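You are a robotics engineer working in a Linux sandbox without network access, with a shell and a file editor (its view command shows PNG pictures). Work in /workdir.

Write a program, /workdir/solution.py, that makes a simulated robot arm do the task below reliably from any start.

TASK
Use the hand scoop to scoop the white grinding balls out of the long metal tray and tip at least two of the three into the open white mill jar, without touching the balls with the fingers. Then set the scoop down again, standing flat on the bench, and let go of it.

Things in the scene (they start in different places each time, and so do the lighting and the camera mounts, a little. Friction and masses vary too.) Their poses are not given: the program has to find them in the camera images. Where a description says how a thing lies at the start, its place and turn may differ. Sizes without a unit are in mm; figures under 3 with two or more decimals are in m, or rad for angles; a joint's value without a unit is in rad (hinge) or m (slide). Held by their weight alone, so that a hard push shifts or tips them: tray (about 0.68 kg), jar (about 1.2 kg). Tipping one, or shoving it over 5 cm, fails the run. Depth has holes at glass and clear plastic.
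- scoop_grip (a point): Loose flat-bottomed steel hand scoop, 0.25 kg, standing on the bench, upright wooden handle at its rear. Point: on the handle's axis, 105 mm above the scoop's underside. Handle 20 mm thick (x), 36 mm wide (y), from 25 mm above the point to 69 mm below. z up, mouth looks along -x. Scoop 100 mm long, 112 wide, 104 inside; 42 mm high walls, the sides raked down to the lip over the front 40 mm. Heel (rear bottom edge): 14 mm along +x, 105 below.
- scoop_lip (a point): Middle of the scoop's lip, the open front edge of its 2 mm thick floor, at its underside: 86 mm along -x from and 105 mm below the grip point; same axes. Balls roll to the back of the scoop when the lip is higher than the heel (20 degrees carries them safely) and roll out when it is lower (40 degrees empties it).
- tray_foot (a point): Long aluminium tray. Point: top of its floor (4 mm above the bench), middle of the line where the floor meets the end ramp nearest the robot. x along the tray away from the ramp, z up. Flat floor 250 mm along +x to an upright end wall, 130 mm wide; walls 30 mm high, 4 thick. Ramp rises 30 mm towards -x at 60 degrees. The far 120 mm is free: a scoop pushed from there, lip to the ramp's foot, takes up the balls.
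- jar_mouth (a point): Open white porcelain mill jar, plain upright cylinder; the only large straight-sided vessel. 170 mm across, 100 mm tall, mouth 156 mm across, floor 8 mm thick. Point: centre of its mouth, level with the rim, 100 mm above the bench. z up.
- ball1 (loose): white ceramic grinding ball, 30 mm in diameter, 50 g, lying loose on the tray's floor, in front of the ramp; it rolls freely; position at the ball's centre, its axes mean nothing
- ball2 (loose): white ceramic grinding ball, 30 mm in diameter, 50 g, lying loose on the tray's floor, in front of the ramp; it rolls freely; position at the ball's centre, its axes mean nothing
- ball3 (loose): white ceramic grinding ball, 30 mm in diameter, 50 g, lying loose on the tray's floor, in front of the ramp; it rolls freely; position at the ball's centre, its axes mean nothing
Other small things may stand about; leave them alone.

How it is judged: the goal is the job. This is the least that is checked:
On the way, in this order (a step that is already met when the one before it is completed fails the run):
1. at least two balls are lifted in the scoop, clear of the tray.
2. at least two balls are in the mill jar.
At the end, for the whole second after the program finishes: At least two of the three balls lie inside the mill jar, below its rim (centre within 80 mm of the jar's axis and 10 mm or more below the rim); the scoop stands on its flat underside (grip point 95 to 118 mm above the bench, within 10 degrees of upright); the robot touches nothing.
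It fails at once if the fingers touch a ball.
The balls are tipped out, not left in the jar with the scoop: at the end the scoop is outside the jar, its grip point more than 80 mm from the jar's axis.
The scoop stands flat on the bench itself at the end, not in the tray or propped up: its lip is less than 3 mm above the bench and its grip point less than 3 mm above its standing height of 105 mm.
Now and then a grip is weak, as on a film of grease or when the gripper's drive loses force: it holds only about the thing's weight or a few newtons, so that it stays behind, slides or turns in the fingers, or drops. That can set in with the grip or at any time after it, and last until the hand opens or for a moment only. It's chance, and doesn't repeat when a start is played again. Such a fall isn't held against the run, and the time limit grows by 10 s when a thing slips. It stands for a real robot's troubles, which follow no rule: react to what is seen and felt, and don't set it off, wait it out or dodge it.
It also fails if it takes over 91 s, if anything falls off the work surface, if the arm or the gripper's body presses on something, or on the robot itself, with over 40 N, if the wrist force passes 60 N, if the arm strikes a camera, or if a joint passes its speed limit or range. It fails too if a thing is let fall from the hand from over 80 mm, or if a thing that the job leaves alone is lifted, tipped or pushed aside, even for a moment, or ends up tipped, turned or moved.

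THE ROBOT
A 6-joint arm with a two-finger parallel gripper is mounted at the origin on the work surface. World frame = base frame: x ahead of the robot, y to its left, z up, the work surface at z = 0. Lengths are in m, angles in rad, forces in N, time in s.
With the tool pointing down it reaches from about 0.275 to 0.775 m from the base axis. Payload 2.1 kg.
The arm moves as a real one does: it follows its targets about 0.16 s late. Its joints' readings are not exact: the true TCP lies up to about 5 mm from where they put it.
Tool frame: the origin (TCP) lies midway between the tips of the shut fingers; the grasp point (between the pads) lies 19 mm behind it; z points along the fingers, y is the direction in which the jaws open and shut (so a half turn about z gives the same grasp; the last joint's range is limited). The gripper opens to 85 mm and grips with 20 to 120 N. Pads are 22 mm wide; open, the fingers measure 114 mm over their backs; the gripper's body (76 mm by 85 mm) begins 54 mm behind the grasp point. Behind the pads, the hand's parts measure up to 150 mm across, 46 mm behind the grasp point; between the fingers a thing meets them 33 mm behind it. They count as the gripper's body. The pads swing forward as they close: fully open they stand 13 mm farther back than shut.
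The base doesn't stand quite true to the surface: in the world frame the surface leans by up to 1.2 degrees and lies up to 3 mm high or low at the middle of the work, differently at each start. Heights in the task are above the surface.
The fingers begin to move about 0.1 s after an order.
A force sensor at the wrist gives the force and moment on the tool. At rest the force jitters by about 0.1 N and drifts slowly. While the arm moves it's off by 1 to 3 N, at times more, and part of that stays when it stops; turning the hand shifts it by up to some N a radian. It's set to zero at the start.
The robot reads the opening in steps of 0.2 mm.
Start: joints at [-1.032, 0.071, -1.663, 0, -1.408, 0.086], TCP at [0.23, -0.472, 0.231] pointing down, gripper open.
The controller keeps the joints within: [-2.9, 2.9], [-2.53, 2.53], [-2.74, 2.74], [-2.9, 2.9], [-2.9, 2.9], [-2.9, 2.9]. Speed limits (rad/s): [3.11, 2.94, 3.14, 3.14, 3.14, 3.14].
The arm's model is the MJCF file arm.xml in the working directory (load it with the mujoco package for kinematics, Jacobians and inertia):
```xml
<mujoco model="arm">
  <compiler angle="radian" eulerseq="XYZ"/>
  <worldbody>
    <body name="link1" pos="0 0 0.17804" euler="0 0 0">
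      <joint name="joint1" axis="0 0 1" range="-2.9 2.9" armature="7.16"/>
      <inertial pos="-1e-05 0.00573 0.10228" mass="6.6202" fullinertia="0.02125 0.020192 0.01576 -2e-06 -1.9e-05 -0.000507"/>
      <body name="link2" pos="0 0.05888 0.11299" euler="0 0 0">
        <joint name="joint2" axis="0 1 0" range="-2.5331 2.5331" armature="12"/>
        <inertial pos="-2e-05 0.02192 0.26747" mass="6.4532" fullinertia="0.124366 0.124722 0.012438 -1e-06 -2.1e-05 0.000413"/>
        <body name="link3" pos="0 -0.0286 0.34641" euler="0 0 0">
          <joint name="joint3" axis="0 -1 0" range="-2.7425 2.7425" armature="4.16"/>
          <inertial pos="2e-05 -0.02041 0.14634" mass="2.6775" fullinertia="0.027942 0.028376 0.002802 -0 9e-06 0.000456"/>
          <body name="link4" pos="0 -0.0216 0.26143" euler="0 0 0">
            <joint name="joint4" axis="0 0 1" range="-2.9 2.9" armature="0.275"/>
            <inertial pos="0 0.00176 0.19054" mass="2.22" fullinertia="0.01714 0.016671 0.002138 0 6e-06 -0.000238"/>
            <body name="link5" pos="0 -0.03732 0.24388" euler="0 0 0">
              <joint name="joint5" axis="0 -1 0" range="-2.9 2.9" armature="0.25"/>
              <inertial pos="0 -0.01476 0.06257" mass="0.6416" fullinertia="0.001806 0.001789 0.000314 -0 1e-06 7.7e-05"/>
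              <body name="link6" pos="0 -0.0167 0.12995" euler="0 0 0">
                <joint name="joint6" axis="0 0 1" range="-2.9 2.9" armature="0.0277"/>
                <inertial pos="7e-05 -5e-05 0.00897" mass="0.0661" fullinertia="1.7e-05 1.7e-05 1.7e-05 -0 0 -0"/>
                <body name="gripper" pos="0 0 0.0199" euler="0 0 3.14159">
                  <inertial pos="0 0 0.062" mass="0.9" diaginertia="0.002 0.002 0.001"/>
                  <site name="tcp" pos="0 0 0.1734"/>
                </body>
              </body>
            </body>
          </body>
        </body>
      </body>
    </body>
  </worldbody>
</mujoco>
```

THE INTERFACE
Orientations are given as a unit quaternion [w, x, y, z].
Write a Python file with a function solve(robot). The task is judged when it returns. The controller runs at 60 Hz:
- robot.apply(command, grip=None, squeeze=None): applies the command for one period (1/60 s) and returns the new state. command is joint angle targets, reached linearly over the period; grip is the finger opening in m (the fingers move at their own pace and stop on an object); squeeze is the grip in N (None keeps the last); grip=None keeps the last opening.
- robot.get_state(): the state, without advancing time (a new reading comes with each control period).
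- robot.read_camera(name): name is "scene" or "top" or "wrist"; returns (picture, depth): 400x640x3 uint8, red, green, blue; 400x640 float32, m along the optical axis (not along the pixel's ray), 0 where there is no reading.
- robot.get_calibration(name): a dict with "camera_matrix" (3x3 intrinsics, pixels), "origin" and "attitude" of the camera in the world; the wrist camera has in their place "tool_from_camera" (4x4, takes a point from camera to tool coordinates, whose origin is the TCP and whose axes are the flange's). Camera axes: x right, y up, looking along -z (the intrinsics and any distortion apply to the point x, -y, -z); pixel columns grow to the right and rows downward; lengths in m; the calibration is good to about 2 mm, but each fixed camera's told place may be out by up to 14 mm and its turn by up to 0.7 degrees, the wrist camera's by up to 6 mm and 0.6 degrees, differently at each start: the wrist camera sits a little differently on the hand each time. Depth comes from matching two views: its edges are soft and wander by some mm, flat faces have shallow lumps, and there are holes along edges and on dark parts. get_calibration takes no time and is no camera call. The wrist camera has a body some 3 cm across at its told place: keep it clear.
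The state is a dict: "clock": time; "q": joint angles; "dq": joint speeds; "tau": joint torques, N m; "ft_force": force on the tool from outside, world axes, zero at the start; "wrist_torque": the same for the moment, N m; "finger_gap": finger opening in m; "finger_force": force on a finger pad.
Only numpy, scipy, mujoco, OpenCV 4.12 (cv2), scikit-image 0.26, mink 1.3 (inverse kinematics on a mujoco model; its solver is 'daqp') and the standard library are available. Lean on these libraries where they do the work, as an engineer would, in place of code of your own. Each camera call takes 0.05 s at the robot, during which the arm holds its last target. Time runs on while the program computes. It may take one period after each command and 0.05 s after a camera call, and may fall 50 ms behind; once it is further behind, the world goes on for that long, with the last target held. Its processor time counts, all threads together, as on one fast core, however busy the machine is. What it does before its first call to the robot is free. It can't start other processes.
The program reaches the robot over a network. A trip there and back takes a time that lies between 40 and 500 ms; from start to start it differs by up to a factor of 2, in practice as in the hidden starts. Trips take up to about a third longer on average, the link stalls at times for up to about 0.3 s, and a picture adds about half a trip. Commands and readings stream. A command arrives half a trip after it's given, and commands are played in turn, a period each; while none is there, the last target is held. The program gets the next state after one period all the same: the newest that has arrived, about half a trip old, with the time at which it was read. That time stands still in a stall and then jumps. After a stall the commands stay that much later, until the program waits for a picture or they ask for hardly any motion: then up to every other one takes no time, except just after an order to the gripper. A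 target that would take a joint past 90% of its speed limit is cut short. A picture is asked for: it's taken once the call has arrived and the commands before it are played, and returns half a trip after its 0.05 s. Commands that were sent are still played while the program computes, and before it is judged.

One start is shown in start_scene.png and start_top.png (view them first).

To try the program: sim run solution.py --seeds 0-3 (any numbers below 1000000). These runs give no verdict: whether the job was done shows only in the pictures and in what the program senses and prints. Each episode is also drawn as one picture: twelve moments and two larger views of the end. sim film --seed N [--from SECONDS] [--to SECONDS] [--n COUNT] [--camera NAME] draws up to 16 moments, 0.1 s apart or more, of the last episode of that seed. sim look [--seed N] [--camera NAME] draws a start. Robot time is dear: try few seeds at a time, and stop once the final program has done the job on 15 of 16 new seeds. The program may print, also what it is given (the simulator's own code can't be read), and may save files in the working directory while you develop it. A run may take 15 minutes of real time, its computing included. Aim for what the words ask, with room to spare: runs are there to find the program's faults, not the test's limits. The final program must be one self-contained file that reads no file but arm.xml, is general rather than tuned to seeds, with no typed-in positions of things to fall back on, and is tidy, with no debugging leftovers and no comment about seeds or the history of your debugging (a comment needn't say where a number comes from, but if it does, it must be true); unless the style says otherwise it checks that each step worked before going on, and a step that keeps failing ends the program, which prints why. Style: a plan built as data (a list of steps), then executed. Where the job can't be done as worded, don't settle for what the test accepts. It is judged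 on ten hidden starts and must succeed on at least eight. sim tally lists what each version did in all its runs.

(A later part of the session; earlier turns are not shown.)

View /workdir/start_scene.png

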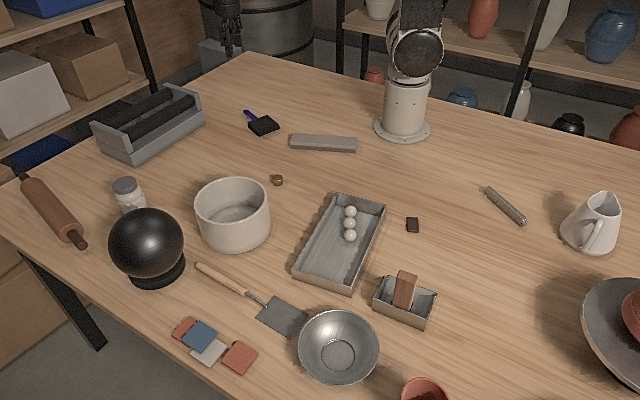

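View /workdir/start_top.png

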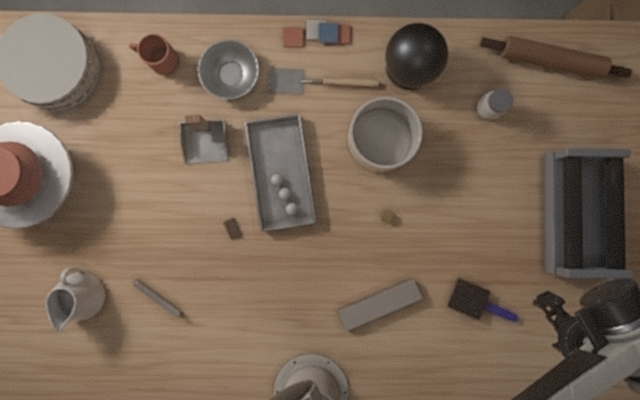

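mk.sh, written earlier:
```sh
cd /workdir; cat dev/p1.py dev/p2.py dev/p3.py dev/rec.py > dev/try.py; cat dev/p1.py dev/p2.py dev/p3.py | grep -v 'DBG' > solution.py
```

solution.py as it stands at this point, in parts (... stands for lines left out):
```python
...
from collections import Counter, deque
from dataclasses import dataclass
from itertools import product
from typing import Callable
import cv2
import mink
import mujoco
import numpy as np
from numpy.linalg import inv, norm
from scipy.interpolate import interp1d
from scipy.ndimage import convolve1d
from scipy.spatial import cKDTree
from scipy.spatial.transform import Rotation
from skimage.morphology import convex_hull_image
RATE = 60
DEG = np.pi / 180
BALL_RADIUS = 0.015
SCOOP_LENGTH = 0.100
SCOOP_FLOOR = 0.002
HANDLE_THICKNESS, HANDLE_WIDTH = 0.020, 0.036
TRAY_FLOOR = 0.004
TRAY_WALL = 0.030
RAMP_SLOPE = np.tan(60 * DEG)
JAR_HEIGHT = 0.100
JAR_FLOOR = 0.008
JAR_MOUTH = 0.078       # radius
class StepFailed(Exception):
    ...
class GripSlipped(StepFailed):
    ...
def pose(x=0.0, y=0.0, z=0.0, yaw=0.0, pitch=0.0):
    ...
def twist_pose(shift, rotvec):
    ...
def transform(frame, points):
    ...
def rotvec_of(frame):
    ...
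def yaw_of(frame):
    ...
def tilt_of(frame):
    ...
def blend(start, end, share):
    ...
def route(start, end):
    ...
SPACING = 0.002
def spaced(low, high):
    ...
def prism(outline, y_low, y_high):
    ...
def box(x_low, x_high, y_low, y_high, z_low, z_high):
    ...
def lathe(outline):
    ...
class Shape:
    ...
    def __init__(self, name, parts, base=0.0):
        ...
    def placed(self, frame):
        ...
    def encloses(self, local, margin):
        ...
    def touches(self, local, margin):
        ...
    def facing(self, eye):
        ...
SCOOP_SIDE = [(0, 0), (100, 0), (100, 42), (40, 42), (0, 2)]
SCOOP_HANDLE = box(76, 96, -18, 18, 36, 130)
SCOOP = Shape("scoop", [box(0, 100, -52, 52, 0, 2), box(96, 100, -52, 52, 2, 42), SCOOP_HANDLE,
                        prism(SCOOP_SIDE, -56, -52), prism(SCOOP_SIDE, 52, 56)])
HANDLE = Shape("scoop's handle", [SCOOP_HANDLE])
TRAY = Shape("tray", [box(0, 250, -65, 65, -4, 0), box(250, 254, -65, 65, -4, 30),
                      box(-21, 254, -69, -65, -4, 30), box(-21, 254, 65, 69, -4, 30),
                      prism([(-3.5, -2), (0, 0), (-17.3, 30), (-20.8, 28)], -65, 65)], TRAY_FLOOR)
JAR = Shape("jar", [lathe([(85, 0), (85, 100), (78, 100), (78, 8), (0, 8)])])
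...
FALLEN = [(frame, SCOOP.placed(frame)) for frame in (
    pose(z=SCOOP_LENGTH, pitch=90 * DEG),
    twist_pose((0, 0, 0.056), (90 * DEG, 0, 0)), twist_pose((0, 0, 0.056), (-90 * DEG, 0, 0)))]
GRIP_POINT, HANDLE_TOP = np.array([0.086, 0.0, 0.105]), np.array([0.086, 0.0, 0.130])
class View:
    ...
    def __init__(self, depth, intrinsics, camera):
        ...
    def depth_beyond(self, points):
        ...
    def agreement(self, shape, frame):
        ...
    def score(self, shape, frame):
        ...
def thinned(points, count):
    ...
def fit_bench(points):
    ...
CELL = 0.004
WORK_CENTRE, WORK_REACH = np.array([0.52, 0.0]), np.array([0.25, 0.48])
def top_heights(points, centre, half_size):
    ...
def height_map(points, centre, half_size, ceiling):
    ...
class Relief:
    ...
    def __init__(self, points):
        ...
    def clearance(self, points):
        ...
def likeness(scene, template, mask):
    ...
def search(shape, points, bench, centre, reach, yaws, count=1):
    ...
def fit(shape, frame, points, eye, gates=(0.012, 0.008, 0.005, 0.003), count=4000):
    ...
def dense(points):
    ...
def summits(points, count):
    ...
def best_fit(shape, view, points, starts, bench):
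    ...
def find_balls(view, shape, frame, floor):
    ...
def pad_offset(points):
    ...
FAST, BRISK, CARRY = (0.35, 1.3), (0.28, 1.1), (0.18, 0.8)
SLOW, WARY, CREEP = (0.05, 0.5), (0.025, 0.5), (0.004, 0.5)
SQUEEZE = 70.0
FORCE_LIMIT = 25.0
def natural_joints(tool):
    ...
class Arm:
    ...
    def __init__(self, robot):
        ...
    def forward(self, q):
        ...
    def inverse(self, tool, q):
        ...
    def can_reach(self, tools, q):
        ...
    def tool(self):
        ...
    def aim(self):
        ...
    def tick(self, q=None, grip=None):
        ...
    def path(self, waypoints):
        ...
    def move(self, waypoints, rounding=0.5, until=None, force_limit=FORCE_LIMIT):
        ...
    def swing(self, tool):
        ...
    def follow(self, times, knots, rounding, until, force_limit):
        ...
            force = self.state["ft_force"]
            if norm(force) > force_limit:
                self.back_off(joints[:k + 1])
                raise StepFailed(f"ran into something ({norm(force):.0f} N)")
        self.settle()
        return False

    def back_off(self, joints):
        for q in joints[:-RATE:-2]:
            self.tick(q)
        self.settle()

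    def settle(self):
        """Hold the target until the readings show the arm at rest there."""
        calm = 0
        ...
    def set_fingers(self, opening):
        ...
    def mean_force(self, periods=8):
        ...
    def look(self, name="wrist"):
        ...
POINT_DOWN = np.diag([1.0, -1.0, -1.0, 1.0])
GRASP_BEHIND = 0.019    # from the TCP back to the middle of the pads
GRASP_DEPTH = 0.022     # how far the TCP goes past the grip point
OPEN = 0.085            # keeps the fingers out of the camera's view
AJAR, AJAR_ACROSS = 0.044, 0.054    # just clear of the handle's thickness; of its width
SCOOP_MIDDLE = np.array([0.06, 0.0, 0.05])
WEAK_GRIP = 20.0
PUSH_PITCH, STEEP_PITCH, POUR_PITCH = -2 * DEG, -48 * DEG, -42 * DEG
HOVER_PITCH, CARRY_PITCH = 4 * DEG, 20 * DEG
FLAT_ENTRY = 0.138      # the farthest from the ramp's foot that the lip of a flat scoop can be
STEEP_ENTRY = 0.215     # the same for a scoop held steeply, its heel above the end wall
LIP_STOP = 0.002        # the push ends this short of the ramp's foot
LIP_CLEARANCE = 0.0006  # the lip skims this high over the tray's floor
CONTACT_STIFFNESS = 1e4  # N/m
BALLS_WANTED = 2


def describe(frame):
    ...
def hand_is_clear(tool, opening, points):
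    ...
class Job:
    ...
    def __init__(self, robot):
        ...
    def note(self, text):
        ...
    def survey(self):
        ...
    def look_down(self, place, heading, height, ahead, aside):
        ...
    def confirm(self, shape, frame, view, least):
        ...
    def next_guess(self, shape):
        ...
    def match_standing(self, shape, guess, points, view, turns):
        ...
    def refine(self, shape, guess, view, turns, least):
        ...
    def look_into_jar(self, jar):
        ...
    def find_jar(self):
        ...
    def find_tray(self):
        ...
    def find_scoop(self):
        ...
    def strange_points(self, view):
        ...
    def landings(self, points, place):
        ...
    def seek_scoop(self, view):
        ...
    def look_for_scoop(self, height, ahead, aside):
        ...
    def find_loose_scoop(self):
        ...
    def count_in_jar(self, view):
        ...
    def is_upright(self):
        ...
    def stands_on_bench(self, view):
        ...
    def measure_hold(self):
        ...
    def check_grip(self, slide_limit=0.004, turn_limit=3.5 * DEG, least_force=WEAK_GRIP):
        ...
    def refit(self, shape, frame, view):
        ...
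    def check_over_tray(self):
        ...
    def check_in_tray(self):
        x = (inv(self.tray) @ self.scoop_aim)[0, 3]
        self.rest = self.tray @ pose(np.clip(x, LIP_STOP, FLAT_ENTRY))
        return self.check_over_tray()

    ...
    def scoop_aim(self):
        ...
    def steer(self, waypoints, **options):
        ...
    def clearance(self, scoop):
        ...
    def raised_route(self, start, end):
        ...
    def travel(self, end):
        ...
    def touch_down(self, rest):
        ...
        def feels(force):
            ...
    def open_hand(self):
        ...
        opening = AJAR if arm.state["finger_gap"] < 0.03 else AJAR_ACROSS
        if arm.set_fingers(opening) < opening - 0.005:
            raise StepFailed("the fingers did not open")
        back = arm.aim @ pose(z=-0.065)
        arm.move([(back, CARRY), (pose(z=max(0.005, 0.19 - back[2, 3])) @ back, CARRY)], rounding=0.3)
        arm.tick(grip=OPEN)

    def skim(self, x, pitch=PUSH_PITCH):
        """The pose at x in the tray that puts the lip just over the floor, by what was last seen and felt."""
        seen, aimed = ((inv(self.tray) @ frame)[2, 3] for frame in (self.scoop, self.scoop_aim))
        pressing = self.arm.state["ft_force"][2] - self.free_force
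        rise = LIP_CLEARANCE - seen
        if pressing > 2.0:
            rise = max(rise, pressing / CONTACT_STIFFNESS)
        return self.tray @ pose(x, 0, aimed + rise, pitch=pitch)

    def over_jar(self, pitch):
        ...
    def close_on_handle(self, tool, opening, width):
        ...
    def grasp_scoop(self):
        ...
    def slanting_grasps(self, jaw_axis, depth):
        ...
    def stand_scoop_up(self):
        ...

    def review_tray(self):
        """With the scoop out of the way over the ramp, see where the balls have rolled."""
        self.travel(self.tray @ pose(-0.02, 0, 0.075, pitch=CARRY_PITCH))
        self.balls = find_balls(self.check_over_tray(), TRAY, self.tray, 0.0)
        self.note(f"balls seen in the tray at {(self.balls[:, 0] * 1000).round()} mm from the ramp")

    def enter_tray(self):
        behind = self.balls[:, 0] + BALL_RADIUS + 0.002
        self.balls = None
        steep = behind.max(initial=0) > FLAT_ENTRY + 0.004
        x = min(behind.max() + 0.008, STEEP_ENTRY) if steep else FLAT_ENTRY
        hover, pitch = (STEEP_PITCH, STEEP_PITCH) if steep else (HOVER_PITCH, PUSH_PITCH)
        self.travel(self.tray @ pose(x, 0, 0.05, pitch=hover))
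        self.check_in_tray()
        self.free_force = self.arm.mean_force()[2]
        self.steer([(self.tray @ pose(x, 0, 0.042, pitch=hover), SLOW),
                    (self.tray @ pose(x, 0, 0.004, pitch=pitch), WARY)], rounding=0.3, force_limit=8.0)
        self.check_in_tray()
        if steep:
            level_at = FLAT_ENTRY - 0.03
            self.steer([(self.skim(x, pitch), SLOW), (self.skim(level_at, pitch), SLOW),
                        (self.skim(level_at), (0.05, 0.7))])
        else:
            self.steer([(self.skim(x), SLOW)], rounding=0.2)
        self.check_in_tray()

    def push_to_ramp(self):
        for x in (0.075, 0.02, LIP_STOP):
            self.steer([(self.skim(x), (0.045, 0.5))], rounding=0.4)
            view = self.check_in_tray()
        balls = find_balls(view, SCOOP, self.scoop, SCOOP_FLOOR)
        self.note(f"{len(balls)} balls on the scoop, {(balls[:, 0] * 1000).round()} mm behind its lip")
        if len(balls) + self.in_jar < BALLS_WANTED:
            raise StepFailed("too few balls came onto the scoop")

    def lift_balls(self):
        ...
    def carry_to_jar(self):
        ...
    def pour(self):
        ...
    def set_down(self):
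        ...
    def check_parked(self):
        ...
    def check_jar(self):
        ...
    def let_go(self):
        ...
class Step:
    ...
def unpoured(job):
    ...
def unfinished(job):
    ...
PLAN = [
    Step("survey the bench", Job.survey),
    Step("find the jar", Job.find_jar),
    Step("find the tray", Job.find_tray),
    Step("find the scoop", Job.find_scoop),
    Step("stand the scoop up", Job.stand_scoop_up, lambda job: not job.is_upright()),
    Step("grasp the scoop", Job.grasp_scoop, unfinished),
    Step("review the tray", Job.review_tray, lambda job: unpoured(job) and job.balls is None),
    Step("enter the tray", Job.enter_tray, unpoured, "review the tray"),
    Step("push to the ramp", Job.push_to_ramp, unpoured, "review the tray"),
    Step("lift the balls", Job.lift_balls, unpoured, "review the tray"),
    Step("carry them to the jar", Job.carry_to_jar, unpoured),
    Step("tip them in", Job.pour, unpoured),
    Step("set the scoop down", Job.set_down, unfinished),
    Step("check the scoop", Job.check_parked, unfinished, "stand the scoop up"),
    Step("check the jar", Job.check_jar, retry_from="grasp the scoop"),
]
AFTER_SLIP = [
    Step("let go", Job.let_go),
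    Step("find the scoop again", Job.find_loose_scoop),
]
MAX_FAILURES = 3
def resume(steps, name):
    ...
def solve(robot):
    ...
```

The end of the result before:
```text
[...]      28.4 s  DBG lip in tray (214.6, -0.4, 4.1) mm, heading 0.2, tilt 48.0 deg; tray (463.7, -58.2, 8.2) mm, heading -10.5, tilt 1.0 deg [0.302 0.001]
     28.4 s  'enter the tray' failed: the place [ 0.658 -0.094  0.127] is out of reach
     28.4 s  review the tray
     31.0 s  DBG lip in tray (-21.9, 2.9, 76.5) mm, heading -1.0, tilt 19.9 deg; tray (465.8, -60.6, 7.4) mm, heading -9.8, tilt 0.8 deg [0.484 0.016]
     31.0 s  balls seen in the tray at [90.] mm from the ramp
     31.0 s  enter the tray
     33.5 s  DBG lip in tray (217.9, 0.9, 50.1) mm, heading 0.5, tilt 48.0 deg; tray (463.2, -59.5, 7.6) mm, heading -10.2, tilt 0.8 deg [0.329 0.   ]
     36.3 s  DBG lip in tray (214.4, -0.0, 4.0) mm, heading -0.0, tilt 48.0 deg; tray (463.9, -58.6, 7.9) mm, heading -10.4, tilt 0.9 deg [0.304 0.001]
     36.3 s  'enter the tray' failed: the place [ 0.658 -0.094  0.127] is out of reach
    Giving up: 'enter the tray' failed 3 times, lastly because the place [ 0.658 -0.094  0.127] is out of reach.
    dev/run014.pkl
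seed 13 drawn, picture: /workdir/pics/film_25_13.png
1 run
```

```bash
cd /workdir && python - <<'E'
def rep(a,b):
    global s
    assert s.count(a)==1,(s.count(a),a); s=s.replace(a,b)
def span(a,b,new):
    global s
    i=s.index(a); j=s.index(b,i); s=s[:i]+new+s[j:]
s=open('dev/p3.py').read()
span("    def enter_tray(","    def push_to_ramp(",'''    def enter_tray(self):
        """Lower the scoop to the tray's floor, as far from the ramp as there is room between the balls."""
        balls, self.balls = self.balls[:, 0], None
        free = [x for x in np.arange(FARTHEST_ENTRY, 0.03, -0.005)
                if not np.any(np.abs(balls - x - SCOOP_LENGTH / 2) < SCOOP_LENGTH / 2 + BALL_RADIUS)]
        if not free:
            raise StepFailed("the balls leave the scoop no room in the tray")
        x = free[0]
        self.travel(self.tray @ pose(x, 0, 0.05, pitch=HOVER_PITCH))
        self.check_in_tray()
        self.free_force = self.arm.mean_force()[2]
        self.steer([(self.tray @ pose(x, 0, 0.042, pitch=HOVER_PITCH), SLOW),
                    (self.tray @ pose(x, 0, 0.004, pitch=PUSH_PITCH), WARY)], rounding=0.3, force_limit=8.0)
        self.check_in_tray()
        self.steer([(self.skim(x), SLOW)], rounding=0.2)
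        self.check_in_tray()

''')
rep("""        for x in (0.075, 0.02, LIP_STOP):
""","""        start = (inv(self.tray) @ self.scoop)[0, 3]
        for x in (start / 2 + 0.01, 0.02, LIP_STOP):
""")
rep("def skim(self, x, pitch=PUSH_PITCH):","def skim(self, x):")
rep("aimed + rise, pitch=pitch)","aimed + rise, pitch=PUSH_PITCH)")
span("PUSH_PITCH, STEEP_PITCH","LIP_STOP =","""PUSH_PITCH, HOVER_PITCH, CARRY_PITCH, POUR_PITCH = np.radians([-2, 4, 20, -42])     # positive: lip up
FARTHEST_ENTRY = 0.138  # lip to ramp's foot, with the heel just clear of the tray's end wall
""")
s=s.replace("FLAT_ENTRY","FARTHEST_ENTRY")
open('dev/p3.py','w').write(s)
s=open('dev/p2.py').read()
rep("joints[:-RATE:-2]","joints[:-45:-1]")
rep("    def back_off(self, joints):\n",'    def back_off(self, joints):\n        """Play the last of these joint targets backwards."""\n')
open('dev/p2.py','w').write(s)
E
sh dev/mk.sh; sed -n '/^# -* moving/,$p' solution.py
```

```text
# ---------------------------------------------------------------- moving

# Paces: (m/s, rad/s).
FAST, BRISK, CARRY = (0.35, 1.3), (0.28, 1.1), (0.18, 0.8)
SLOW, WARY, CREEP = (0.05, 0.5), (0.025, 0.5), (0.004, 0.5)
SQUEEZE = 70.0
FORCE_LIMIT = 25.0


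def natural_joints(tool):
    """An elbow-up posture near the one that reaches a pose of the tool pointing down."""
    azimuth = np.arctan2(tool[1, 3], tool[0, 3])
    wrist = (azimuth - yaw_of(tool) + np.pi) % (2 * np.pi) - np.pi
    return np.array([azimuth, 0.2, -1.5, 0.0, -1.4, np.clip(wrist, -2.8, 2.8)])


class Arm:
    """Streams smooth Cartesian moves to the robot and takes pictures."""

    def __init__(self, robot):
        self.robot = robot
        self.kinematics = mink.Configuration(mujoco.MjModel.from_xml_path("arm.xml"))
        self.task = mink.FrameTask("tcp", "site", position_cost=1.0, orientation_cost=0.5)
        self.state = robot.get_state()
        self.target = np.array(self.state["q"])
        self.camera_shift = np.zeros(3)
        self.holding = False

    def forward(self, q):
        self.kinematics.update(np.array(q))
        return self.kinematics.get_transform_frame_to_world("tcp", "site").as_matrix()

    def inverse(self, tool, q):
        self.kinematics.update(np.array(q))
        self.task.set_target(mink.SE3.from_matrix(tool))
        for _ in range(30):
            step = mink.solve_ik(self.kinematics, [self.task], 1.0, "daqp", damping=1e-6)
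            self.kinematics.integrate_inplace(step * min(1, 0.3 / (np.abs(step).max() + 1e-9)), 1.0)
            if norm(self.task.compute_error(self.kinematics)) < 1e-4:
                q = self.kinematics.q.copy()
                if q[2] < -0.25 and abs(q[5]) < 2.85:
                    return q
                break
        raise StepFailed(f"the place {tool[:3, 3].round(3)} is out of reach")

    def can_reach(self, tools, q):
        """Whether the arm, starting from the joints q, can take the tool through these poses."""
        try:
            for tool in tools:
                q = self.inverse(tool, q)
        except StepFailed:
            return False
        return True

    @property
    def tool(self):
        return self.forward(self.state["q"])

    @property
    def aim(self):
        return self.forward(self.target)

    def tick(self, q=None, grip=None):
        if q is not None:
            self.target = q
        self.state = self.robot.apply(self.target, grip=grip, squeeze=None if grip is None else SQUEEZE)
        if self.holding and self.state["finger_gap"] < 0.012:
            self.holding = False
            raise GripSlipped("the scoop has left the fingers")

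    def path(self, waypoints):
        """Times and joint knots along straight moves through (tool pose, pace) waypoints."""
        start, times, knots = self.aim, [0.0], [self.target]
        for end, (speed, turn_rate) in waypoints:
            step = inv(start) @ end
            distance, angle = norm(step[:3, 3]), norm(rotvec_of(step))
            count = int(max(distance / 0.015, angle / (3 * DEG))) + 1
            for k in range(1, count + 1):
                knots.append(self.inverse(blend(start, end, k / count), knots[-1]))
                times.append(times[-1] + max(distance / speed / count, angle / turn_rate / count,
                                             np.abs(knots[-1] - knots[-2]).max() / 1.8, 1e-3))
            start = end
        return times, knots

    def move(self, waypoints, rounding=0.5, until=None, force_limit=FORCE_LIMIT):
        """Follow the waypoints; return True if `until` stopped the move early."""
        return self.follow(*self.path(waypoints), rounding, until, force_limit)

    def swing(self, tool):
        """Go to a pose high above the bench in joint space, the wrist unwinding as it must."""
        goal = self.inverse(tool, natural_joints(tool))
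        duration = np.max(np.abs(goal - self.target) / (0.8, 0.6, 0.6, 1.5, 1.5, 1.9))
        self.follow([0, duration + 1e-3], [self.target, goal], 0.6, None, FORCE_LIMIT)

    def follow(self, times, knots, rounding, until, force_limit):
        """Play joint knots, their corners rounded over `rounding` seconds, watching the force."""
        half = int(rounding * RATE / 2)
        clock = np.arange(-half, times[-1] * RATE + half + 1) / RATE
        window = np.hanning(2 * half + 1)
        joints = convolve1d(interp1d(times, knots, axis=0)(clock.clip(0, times[-1])),
                            window / window.sum(), axis=0, mode="nearest")
        force_limit = max(force_limit, norm(self.state["ft_force"]) + 5)
        for k, q in enumerate(joints):
            self.tick(q)
            if until and until(self.state):
                return True
            force = self.state["ft_force"]
            if norm(force) > force_limit:
                self.back_off(joints[:k + 1])
                raise StepFailed(f"ran into something ({norm(force):.0f} N)")
        self.settle()
        return False

    def back_off(self, joints):
        """Play the last of these joint targets backwards."""
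        for q in joints[:-45:-1]:
            self.tick(q)
        self.settle()

    def settle(self):
        """Hold the target until the readings show the arm at rest there."""
        calm = 0
        for _ in range(2 * RATE):
            self.tick()
            resting = (np.abs(self.state["dq"]).max() < 0.015
                       and np.abs(self.state["q"] - self.target).max() < 0.008)
            calm = calm + 1 if resting else 0
            if calm >= 6:
                break

    def set_fingers(self, opening):
        """Order an opening and wait until the fingers have moved and stopped; return their gap."""
        gaps = [self.state["finger_gap"]]
        clocks = [self.state["clock"]]
        for _ in range(3 * RATE):
            self.tick(grip=opening)
            if self.state["clock"] > clocks[-1]:
                gaps.append(self.state["finger_gap"])
                clocks.append(self.state["clock"])
            begun = abs(gaps[-1] - gaps[0]) > 0.003 or abs(gaps[-1] - opening) < 0.002
            if begun and len(gaps) > 12 and np.ptp(gaps[-12:]) < 0.0005:
                break
        return gaps[-1]

    def mean_force(self, periods=8):
        readings = []
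        for _ in range(periods):
            self.tick()
            readings.append(self.state["ft_force"])
        return np.mean(readings, axis=0)

    def look(self, name="wrist"):
        depth = self.robot.read_camera(name)[1]
        self.state = self.robot.get_state()
        told = self.robot.get_calibration(name)
        if name == "wrist":
            camera = self.tool @ pose(*self.camera_shift) @ told["tool_from_camera"]
        else:
            turn = Rotation.from_quat(told["attitude"], scalar_first=True)
            camera = twist_pose(told["origin"], turn.as_rotvec())
        return View(depth, told["camera_matrix"], camera)


# ---------------------------------------------------------------- the job

POINT_DOWN = np.diag([1.0, -1.0, -1.0, 1.0])
GRASP_BEHIND = 0.019    # from the TCP back to the middle of the pads
GRASP_DEPTH = 0.022     # how far the TCP goes past the grip point
OPEN = 0.085            # keeps the fingers out of the camera's view
AJAR, AJAR_ACROSS = 0.044, 0.054    # just clear of the handle's thickness; of its width
SCOOP_MIDDLE = np.array([0.06, 0.0, 0.05])
WEAK_GRIP = 20.0
PUSH_PITCH, HOVER_PITCH, CARRY_PITCH, POUR_PITCH = np.radians([-2, 4, 20, -42])     # positive: lip up
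FARTHEST_ENTRY = 0.138  # lip to ramp's foot, with the heel just clear of the tray's end wall
LIP_STOP = 0.002        # the push ends this short of the ramp's foot
LIP_CLEARANCE = 0.0006  # the lip skims this high over the tray's floor
CONTACT_STIFFNESS = 1e4  # N/m
BALLS_WANTED = 2


def describe(frame):
    x, y, z = frame[:3, 3] * 1000
    return (f"({x:.1f}, {y:.1f}, {z:.1f}) mm, heading {yaw_of(frame) / DEG:.1f}, "
            f"tilt {tilt_of(frame) / DEG:.1f} deg")


def hand_is_clear(tool, opening, points):
    """Whether fingers, hand and camera can come in along the tool's z without meeting the points."""
    x, y, z = transform(inv(tool), points).T
    fingers = (np.abs(x) < 0.015) & (np.abs(y) < opening / 2 + 0.018) & (z < 0.003)
    body = (np.abs(x) < 0.042) & (np.abs(y) < 0.08) & (z < -0.055)
    camera = (np.hypot(x - 0.083, y) < 0.04) & (z < -0.11)
    return np.count_nonzero(fingers | body | camera) < 12


class Job:
    """What is known about the scene, and the actions that the plan is made of."""

    def __init__(self, robot):
        self.arm = Arm(robot)
        self.guesses = {}       # shape -> rough poses, the next to try first
        self.obstacles = None   # points of everything that stands on the bench, bar the scoop
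        self.relief = None      # the same as a height map
        self.side = 1           # the wrist camera rides on this side (y) of the scoop
        self.bench = self.tray = self.jar = self.scoop = None
        self.home = None        # where the scoop stood at the start
        self.rest = None        # the nearest place to stand it if the grip fails
        self.held = None        # the scoop's pose in the tool frame
        self.gripped = None     # the same, as it was when the fingers closed
        self.balls = None       # ball centres in the tray's frame; None once they are disturbed
        self.heading = None     # the scoop's heading over the jar
        self.free_force = 0.0   # vertical wrist force with the scoop hanging free
        self.in_jar = 0         # balls last counted in the jar
        self.poured = False
        self.parked = False     # the scoop stands flat on the bench, let go

    def note(self, text):
        print(f"{self.arm.state['clock']:5.1f} s  {text}")

    # ---- finding things

    def survey(self):
        arm = self.arm
        view = arm.look()
        arm.camera_shift += pad_offset(transform(inv(arm.tool), view.points))
        points = arm.look("top").points
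        points = transform(inv(fit_bench(points)), points)
        points = points[(points[:, 2] > 0.005) & (points[:, 2] < 0.25)]
        for shape, yaws in ((TRAY, np.arange(-88, 90, 4)), (JAR, [0]), (SCOOP, np.arange(-180, 180, 10))):
            self.guesses[shape] = deque(search(shape, points, np.eye(4), WORK_CENTRE, WORK_REACH,
                                               np.multiply(yaws, DEG), count=3))
        self.obstacles = thinned(points[points[:, 2] > 0.025], 12000)
        self.side = 1 if self.guesses[JAR][0][1, 3] > self.guesses[TRAY][0][1, 3] else -1

    def look_down(self, place, heading, height, ahead, aside):
        """A wrist view with the hand `ahead` of the place and `aside` from it, away from the camera."""
        frame = pose(*place[:2], height, heading) @ pose(-ahead, yaw=self.side * 90 * DEG)
        self.arm.swing(frame @ pose(-aside) @ POINT_DOWN)
        return self.arm.look()

    def confirm(self, shape, frame, view, least):
        confirmed, refuted = view.agreement(shape, frame)
        self.note(f"{shape.name} at {describe(frame)}; {confirmed:.0%} confirmed, {refuted:.0%} refuted")
        if confirmed < least or refuted > 0.17:
            raise StepFailed(f"what the wrist camera sees does not match the {shape.name}")
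        return frame

    def next_guess(self, shape):
        self.guesses[shape].rotate(-1)
        return self.guesses[shape][-1]

    def match_standing(self, shape, guess, points, view, turns):
        """The pose of a shape that stands on the bench near its guess, turned by one of `turns` (deg)."""
        points = points[points[:, 2] < 0.15]
        middle = transform(guess, (shape.low + shape.high) / 2)[:2]
        rough = search(shape, points, self.bench, middle, 0.06, yaw_of(guess) + np.multiply(turns, DEG))[0]
        return fit(shape, rough, points, view.camera[:3, 3], (0.012, 0.008, 0.008, 0.005, 0.005, 0.003))

    def refine(self, shape, guess, view, turns, least):
        self.bench = fit_bench(view.points)
        return self.confirm(shape, self.match_standing(shape, guess, view.points, view, turns), view, least)

    def look_into_jar(self, jar):
        return self.look_down(jar[:3, 3], np.arctan2(jar[1, 3], jar[0, 3]), 0.22, 0.0, 0.04)

    def find_jar(self):
        guess = self.next_guess(JAR)
        self.jar = self.refine(JAR, guess, self.look_into_jar(guess), [0], 0.45)
        self.obstacles = self.obstacles + (self.jar - guess)[:3, 3] * (1, 1, 0)

    def find_tray(self):
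        guess = self.next_guess(TRAY)
        view = self.look_down(transform(guess, (0.115, 0, 0)), yaw_of(guess), 0.21, 0.0, 0.03)
        self.tray = self.refine(TRAY, guess, view, np.arange(-8, 9, 2), 0.6)
        self.balls = find_balls(view, TRAY, self.tray, 0.0)
        self.note(f"{len(self.balls)} balls in the tray")
        if len(self.balls) == 0:
            raise StepFailed("no balls in what was taken for the tray")

    def find_scoop(self):
        guess = self.next_guess(SCOOP)
        heading = yaw_of(guess) if abs(yaw_of(guess)) < 60 * DEG else 0.0
        view = self.look_down(transform(guess, GRIP_POINT), heading, 0.19, 0.045, 0.01)
        self.scoop = self.home = self.refine(SCOOP, guess, view, np.arange(-180, 180, 6), 0.4)
        self.obstacles = self.obstacles[~SCOOP.encloses(transform(inv(self.home), self.obstacles), 0.035)]
        self.relief = Relief(np.vstack([self.obstacles, transform(inv(self.bench) @ self.tray, TRAY.points),
                                        transform(inv(self.bench) @ self.jar, JAR.points)]))

    def strange_points(self, view):
        """The points of a wrist view that are not the hand, the bench, the tray or the jar."""
        points = view.points[::2]
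        height = transform(inv(self.bench), points)[:, 2]
        points = points[(height > 0.006) & (transform(inv(self.arm.tool), points)[:, 2] > 0.005)]
        for shape, frame in ((TRAY, self.tray), (JAR, self.jar)):
            points = points[~shape.touches(transform(inv(frame), points), 0.007)]
        return points

    def landings(self, points, place):
        """Poses that the scoop may have come to rest in near a place, the likelier first."""
        yield self.scoop
        turns = sorted(product((0, 35, -35, 70, -70), (0, -30, 30, -60), (0, 30, -30)), key=norm)
        turns = Rotation.from_euler("z", yaw_of(self.scoop)) * Rotation.from_euler("ZYX", turns, degrees=True)
        leaning = [twist_pose(top, turn) @ pose(*-HANDLE_TOP)
                   for turn, top in product(turns.as_rotvec(), summits(points, 2))]
        yield from leaning[:14]
        for frame, shape in FALLEN:
            for match in search(shape, points, self.bench, place, 0.2, np.arange(-180, 180, 10) * DEG, count=3):
                yield match @ frame
                # The handle shows better than the thin walls, and looks the same from both ends.
                pivot = pose(*transform(frame, (HANDLE.low + HANDLE.high) / 2))
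                yield match @ pivot @ pose(yaw=np.pi) @ inv(pivot) @ frame
< truncated lines 312-424 >
...       return self.check_over_tray()

    # ---- moving the scoop

    @property
    def scoop_aim(self):
        return self.arm.aim @ self.held

    def steer(self, waypoints, **options):
        """Move so that the held scoop passes through the (pose, pace) waypoints."""
        return self.arm.move([(frame @ inv(self.held), pace) for frame, pace in waypoints], **options)

    def clearance(self, scoop):
        return self.relief.clearance(transform(inv(self.bench) @ scoop, SCOOP.points[::20]))

    def raised_route(self, start, end):
        """The scoop's way between two poses, lifted to pass 3 cm over everything."""
        frames = route(start, end)
        places = np.array([transform(frame, SCOOP_MIDDLE) for frame in frames])
        least = places[:, 2] + [max(0, 0.03 - self.clearance(frame)) for frame in frames]
        apart = norm(places[:, None, :2] - places[:, :2], axis=2)
        heights = np.max(least - 0.4 * np.maximum(0, apart - 0.03), axis=1)
        return [pose(z=height - place[2]) @ frame for frame, place, height in zip(frames, places, heights)]

    def travel(self, end):
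        """Take the scoop up, low over whatever is in the way, and down to `end`."""
        first, *others = self.raised_route(self.scoop_aim, end)
        self.steer([(first, CARRY)] + [(frame, BRISK) for frame in others] + [(end, CARRY)], rounding=0.4)

    def touch_down(self, rest):
        """Lower the scoop towards the pose `rest` until the wrist feels something carry it."""
        arm = self.arm

        def feels(force):
            return lambda state: state["ft_force"][2] > force

        if not self.steer([(pose(z=0.003) @ rest, WARY)], rounding=0.3, until=feels(self.free_force + 4)):
            touch = min(arm.mean_force()[2], self.free_force + 1.0) + 1.5
            if not self.steer([(pose(z=-0.008) @ rest, CREEP)], rounding=0.2, until=feels(touch)):
                raise StepFailed("felt no floor under the scoop")
        arm.move([(pose(z=arm.tool[2, 3] - arm.aim[2, 3]) @ arm.aim, SLOW)], rounding=0.1, force_limit=np.inf)

    def open_hand(self):
        """Let go, draw the fingers back along the handle and rise."""
        arm = self.arm
        arm.holding, self.held = False, None
        opening = AJAR if arm.state["finger_gap"] < 0.03 else AJAR_ACROSS
        if arm.set_fingers(opening) < opening - 0.005:
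            raise StepFailed("the fingers did not open")
        back = arm.aim @ pose(z=-0.065)
        arm.move([(back, CARRY), (pose(z=max(0.005, 0.19 - back[2, 3])) @ back, CARRY)], rounding=0.3)
        arm.tick(grip=OPEN)

    def skim(self, x):
        """The pose at x in the tray that puts the lip just over the floor, by what was last seen and felt."""
        seen, aimed = ((inv(self.tray) @ frame)[2, 3] for frame in (self.scoop, self.scoop_aim))
        pressing = self.arm.state["ft_force"][2] - self.free_force
        rise = LIP_CLEARANCE - seen
        if pressing > 2.0:
            rise = max(rise, pressing / CONTACT_STIFFNESS)
        return self.tray @ pose(x, 0, aimed + rise, pitch=PUSH_PITCH)

    def over_jar(self, pitch):
        """The scoop with its lip over the jar; it tips about a line of its underside above the rim."""
        lever = 0.062
        rise = 0.014 + (SCOOP_LENGTH - lever) * np.sin(max(pitch, 0))
        frame = self.jar @ pose(yaw=self.heading - yaw_of(self.jar))
        return frame @ pose(0.048, 0, JAR_HEIGHT + rise, pitch=pitch) @ pose(-lever)

    # ---- the steps

    def close_on_handle(self, tool, opening, width):
        """Bring the fingers in along the tool's z to the pose `tool` and grip the handle."""
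        arm = self.arm
        self.rest = self.scoop
        arm.tick(grip=opening)
        try:
            arm.move([(tool @ pose(z=-0.075), FAST), (tool @ pose(z=-0.05), CARRY), (tool, (0.08, 0.5))])
        except StepFailed as failure:
            raise GripSlipped(f"the hand did not get to the handle: {failure}") from failure
        gap = arm.set_fingers(0.0)
        if abs(gap - width) > 0.005:
            raise GripSlipped(f"the fingers closed to {gap * 1000:.0f} mm, not on the handle")
        arm.holding, self.parked = True, False
        self.held = self.gripped = inv(tool) @ self.scoop

    def grasp_scoop(self):
        grasp = pose(*GRIP_POINT, yaw=self.side * 90 * DEG) @ POINT_DOWN @ pose(z=GRASP_DEPTH)
        self.close_on_handle(self.scoop @ grasp, AJAR, HANDLE_THICKNESS)
        self.measure_hold()
        self.gripped = self.held
        self.steer([(pose(z=0.018) @ self.scoop_aim @ pose(pitch=HOVER_PITCH), CARRY)], rounding=0.3)
        self.check_grip()
        self.free_force = self.arm.mean_force()[2]

    def slanting_grasps(self, jaw_axis, depth):
        """Tool poses on the fallen scoop's handle, leaning towards its free end, with level jaws."""
        along = -self.scoop[:3, 2]
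        down = np.cross(jaw_axis, along)
        down *= -np.sign(down[2])
        for lean, height, flip in product((35, 25, 15), (0.1, 0.08, 0.115), (1, -1)):
            approach = np.cos(lean * DEG) * down + np.sin(lean * DEG) * along
            tool = pose(*transform(self.scoop, (GRIP_POINT[0], 0, height)) + depth * approach)
            tool[:3, :3] = np.c_[np.cross(flip * jaw_axis, approach), flip * jaw_axis, approach]
            yield tool

    def stand_scoop_up(self):
        """Take the fallen scoop by its handle, turn it upright and stand it at its home."""
        arm = self.arm
        view = self.look_for_scoop(0.21, 0.0, 0.02)
        if abs(self.scoop[2, 0]) > abs(self.scoop[2, 1]):
            jaw_axis, depth, opening, width = self.scoop[:3, 1], 0.004, AJAR_ACROSS, HANDLE_WIDTH
        else:
            jaw_axis, depth, opening, width = self.scoop[:3, 0], 0.016, AJAR, HANDLE_THICKNESS
        others = view.points[(transform(inv(self.bench), view.points)[:, 2] > 0.012)
                             & (transform(inv(arm.tool), view.points)[:, 2] > 0.03)]
        others = dense(others[~SCOOP.touches(transform(inv(self.scoop), others), 0.007)])
        above_home = pose(z=0.02) @ self.home
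        way = self.raised_route(self.scoop, above_home)
        for tool in self.slanting_grasps(jaw_axis, depth):
            start = pose(z=0.1) @ tool @ pose(z=-0.075)
            tools = [start, tool] + [frame @ inv(self.scoop) @ tool for frame in way]
            if hand_is_clear(tool, opening, others) and arm.can_reach(tools, natural_joints(start)):
                break
        else:
            raise StepFailed("the fingers can't get at the fallen scoop's handle without touching something")
        arm.swing(start)
        self.close_on_handle(tool, opening, width)
        self.travel(above_home)
        self.free_force = arm.mean_force()[2]
        self.touch_down(self.home)
        self.scoop = self.home
        self.open_hand()
        self.find_loose_scoop()
        if not self.is_upright():
            raise StepFailed("the scoop is still not upright")

    def review_tray(self):
        """With the scoop out of the way over the ramp, see where the balls have rolled."""
        self.travel(self.tray @ pose(-0.02, 0, 0.075, pitch=CARRY_PITCH))
        self.balls = find_balls(self.check_over_tray(), TRAY, self.tray, 0.0)
        self.note(f"balls seen in the tray at {(self.balls[:, 0] * 1000).round()} mm from the ramp")

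    def enter_tray(self):
        """Lower the scoop to the tray's floor, as far from the ramp as there is room between the balls."""
        balls, self.balls = self.balls[:, 0], None
        free = [x for x in np.arange(FARTHEST_ENTRY, 0.03, -0.005)
                if not np.any(np.abs(balls - x - SCOOP_LENGTH / 2) < SCOOP_LENGTH / 2 + BALL_RADIUS)]
        if not free:
            raise StepFailed("the balls leave the scoop no room in the tray")
        x = free[0]
        self.travel(self.tray @ pose(x, 0, 0.05, pitch=HOVER_PITCH))
        self.check_in_tray()
        self.free_force = self.arm.mean_force()[2]
        self.steer([(self.tray @ pose(x, 0, 0.042, pitch=HOVER_PITCH), SLOW),
                    (self.tray @ pose(x, 0, 0.004, pitch=PUSH_PITCH), WARY)], rounding=0.3, force_limit=8.0)
        self.check_in_tray()
        self.steer([(self.skim(x), SLOW)], rounding=0.2)
        self.check_in_tray()

    def push_to_ramp(self):
        start = (inv(self.tray) @ self.scoop)[0, 3]
        for x in (start / 2 + 0.01, 0.02, LIP_STOP):
            self.steer([(self.skim(x), (0.045, 0.5))], rounding=0.4)
            view = self.check_in_tray()
        balls = find_balls(view, SCOOP, self.scoop, SCOOP_FLOOR)
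        self.note(f"{len(balls)} balls on the scoop, {(balls[:, 0] * 1000).round()} mm behind its lip")
        if len(balls) + self.in_jar < BALLS_WANTED:
            raise StepFailed("too few balls came onto the scoop")

    def lift_balls(self):
        """Raise the lip along the ramp, so that the balls roll back, then lift the scoop off the floor."""
        waypoints = []
        for pitch in np.linspace(0, CARRY_PITCH, 5):
            rise = SCOOP_LENGTH * np.sin(pitch) + 0.002
            frame = self.tray @ pose(LIP_STOP - rise / RAMP_SLOPE, 0, rise, pitch=pitch)
            waypoints.append((frame, (0.06, 0.4)))
        self.steer(waypoints + [(pose(z=0.012) @ frame, SLOW)], rounding=0.3)
        view = self.check_grip()
        seen = len(find_balls(view, SCOOP, self.scoop, SCOOP_FLOOR))
        gain = self.free_force - self.arm.mean_force()[2]
        self.note(f"the scoop is {gain:.1f} N heavier; {seen} balls show beside the handle")
        if seen == 0 and gain < 0.7:
            raise StepFailed("the balls did not stay in the scoop")

    def carry_to_jar(self):
        start = self.scoop_aim
        tangent = np.arctan2(self.jar[1, 3], self.jar[0, 3]) - self.side * 90 * DEG
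        for turn in (15, 0, 30, -15, 45, -30, 60, -45):
            self.heading = tangent + self.side * turn * DEG
            end = self.over_jar(CARRY_PITCH)
            up = pose(z=end[2, 3] - start[2, 3]) @ start
            way = route(up, end)
            tools = [frame @ inv(self.held) for frame in way[::3] + [end, self.over_jar(POUR_PITCH)]]
            if min(map(self.clearance, way)) > 0 and self.arm.can_reach(tools, self.arm.target):
                break
        else:
            raise StepFailed("no clear way to the jar")
        self.steer([(up, CARRY), (end, CARRY)])
        # With the balls over the jar, a hold that has shifted a little is better used than given up.
        self.jar = self.refit(JAR, self.jar, self.check_grip(0.035, 20 * DEG, least_force=0.0))

    def pour(self):
        pitches = np.linspace(CARRY_PITCH, POUR_PITCH, 7)
        self.steer([(self.over_jar(pitch), (0.25, 0.7)) for pitch in pitches], rounding=0.3)
        self.poured = True
        view = self.measure_hold()
        left = len(find_balls(view, SCOOP, self.scoop, SCOOP_FLOOR))
        self.steer([(pose(z=0.012) @ self.over_jar(pitch), (0.25, 0.9)) for pitch in (-20 * DEG, 0)], rounding=0.3)
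        if left:
            self.poured = False
            raise StepFailed(f"{left} balls stayed in the scoop")

    def set_down(self):
        self.rest = self.home
        self.travel(pose(z=0.02) @ self.home)
        self.measure_hold()
        self.free_force = self.arm.mean_force()[2]
        self.touch_down(self.home)
        self.measure_hold()
        self.open_hand()

    def check_parked(self):
        self.find_loose_scoop()
        if not self.parked:
            raise StepFailed("the scoop does not stand flat on the bench")

    def check_jar(self):
        self.count_in_jar(self.look_into_jar(self.jar))
        self.poured = self.in_jar >= BALLS_WANTED
        if not self.poured:
            raise StepFailed("too few balls are in the jar")

    def let_go(self):
        """After a slip: stand the scoop down if it still hangs in the hand, and open the hand."""
        arm = self.arm
        try:
            if arm.holding and norm((self.scoop - self.rest)[:3, 3]) > 0.004:
                if norm((self.scoop - self.rest)[:2, 3]) > 0.03:
                    self.travel(pose(z=0.045) @ self.rest @ pose(pitch=HOVER_PITCH))
                    self.measure_hold()
                self.touch_down(self.rest)
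        except StepFailed as failure:
            self.note(f"while standing the scoop down: {failure}")
        if self.held is not None:
            self.scoop = arm.tool @ self.held
        self.open_hand()


# ---------------------------------------------------------------- the plan

@dataclass(frozen=True)
class Step:
    name: str
    action: Callable
    needed: Callable = lambda job: True
    retry_from: str = ""    # the step to go back to if this one fails; by default itself


def unpoured(job):
    return not job.poured


def unfinished(job):
    return not (job.poured and job.parked)


PLAN = [
    Step("survey the bench", Job.survey),
    Step("find the jar", Job.find_jar),
    Step("find the tray", Job.find_tray),
    Step("find the scoop", Job.find_scoop),
    Step("stand the scoop up", Job.stand_scoop_up, lambda job: not job.is_upright()),
    Step("grasp the scoop", Job.grasp_scoop, unfinished),
    Step("review the tray", Job.review_tray, lambda job: unpoured(job) and job.balls is None),
    Step("enter the tray", Job.enter_tray, unpoured, "review the tray"),
    Step("push to the ramp", Job.push_to_ramp, unpoured, "review the tray"),
    Step("lift the balls", Job.lift_balls, unpoured, "review the tray"),
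    Step("carry them to the jar", Job.carry_to_jar, unpoured),
    Step("tip them in", Job.pour, unpoured),
    Step("set the scoop down", Job.set_down, unfinished),
    Step("check the scoop", Job.check_parked, unfinished, "stand the scoop up"),
    Step("check the jar", Job.check_jar, retry_from="grasp the scoop"),
]
AFTER_SLIP = [
    Step("let go", Job.let_go),
    Step("find the scoop again", Job.find_loose_scoop),
]
MAX_FAILURES = 3


def resume(steps, name):
    names = [step.name for step in steps]
    return steps[names.index(name):]


def solve(robot):
    job = Job(robot)
    queue, failures = deque(PLAN), Counter()
    while queue:
        step = queue.popleft()
        if not step.needed(job):
            continue
        job.note(step.name)
        try:
            step.action(job)
        except StepFailed as failure:
            job.note(f"'{step.name}' failed: {failure}")
            failures[step.name] += 1
            if failures[step.name] >= MAX_FAILURES:
                print(f"Giving up: '{step.name}' failed {MAX_FAILURES} times, lastly because {failure}.")
                if job.arm.holding:
                    job.let_go()
                return
            if isinstance(failure, GripSlipped):
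                queue = deque(AFTER_SLIP + resume(PLAN, "stand the scoop up"))
            elif step.retry_from:
                queue = deque(resume(PLAN, step.retry_from))
            else:
                queue.appendleft(step)
    job.note("done")
```

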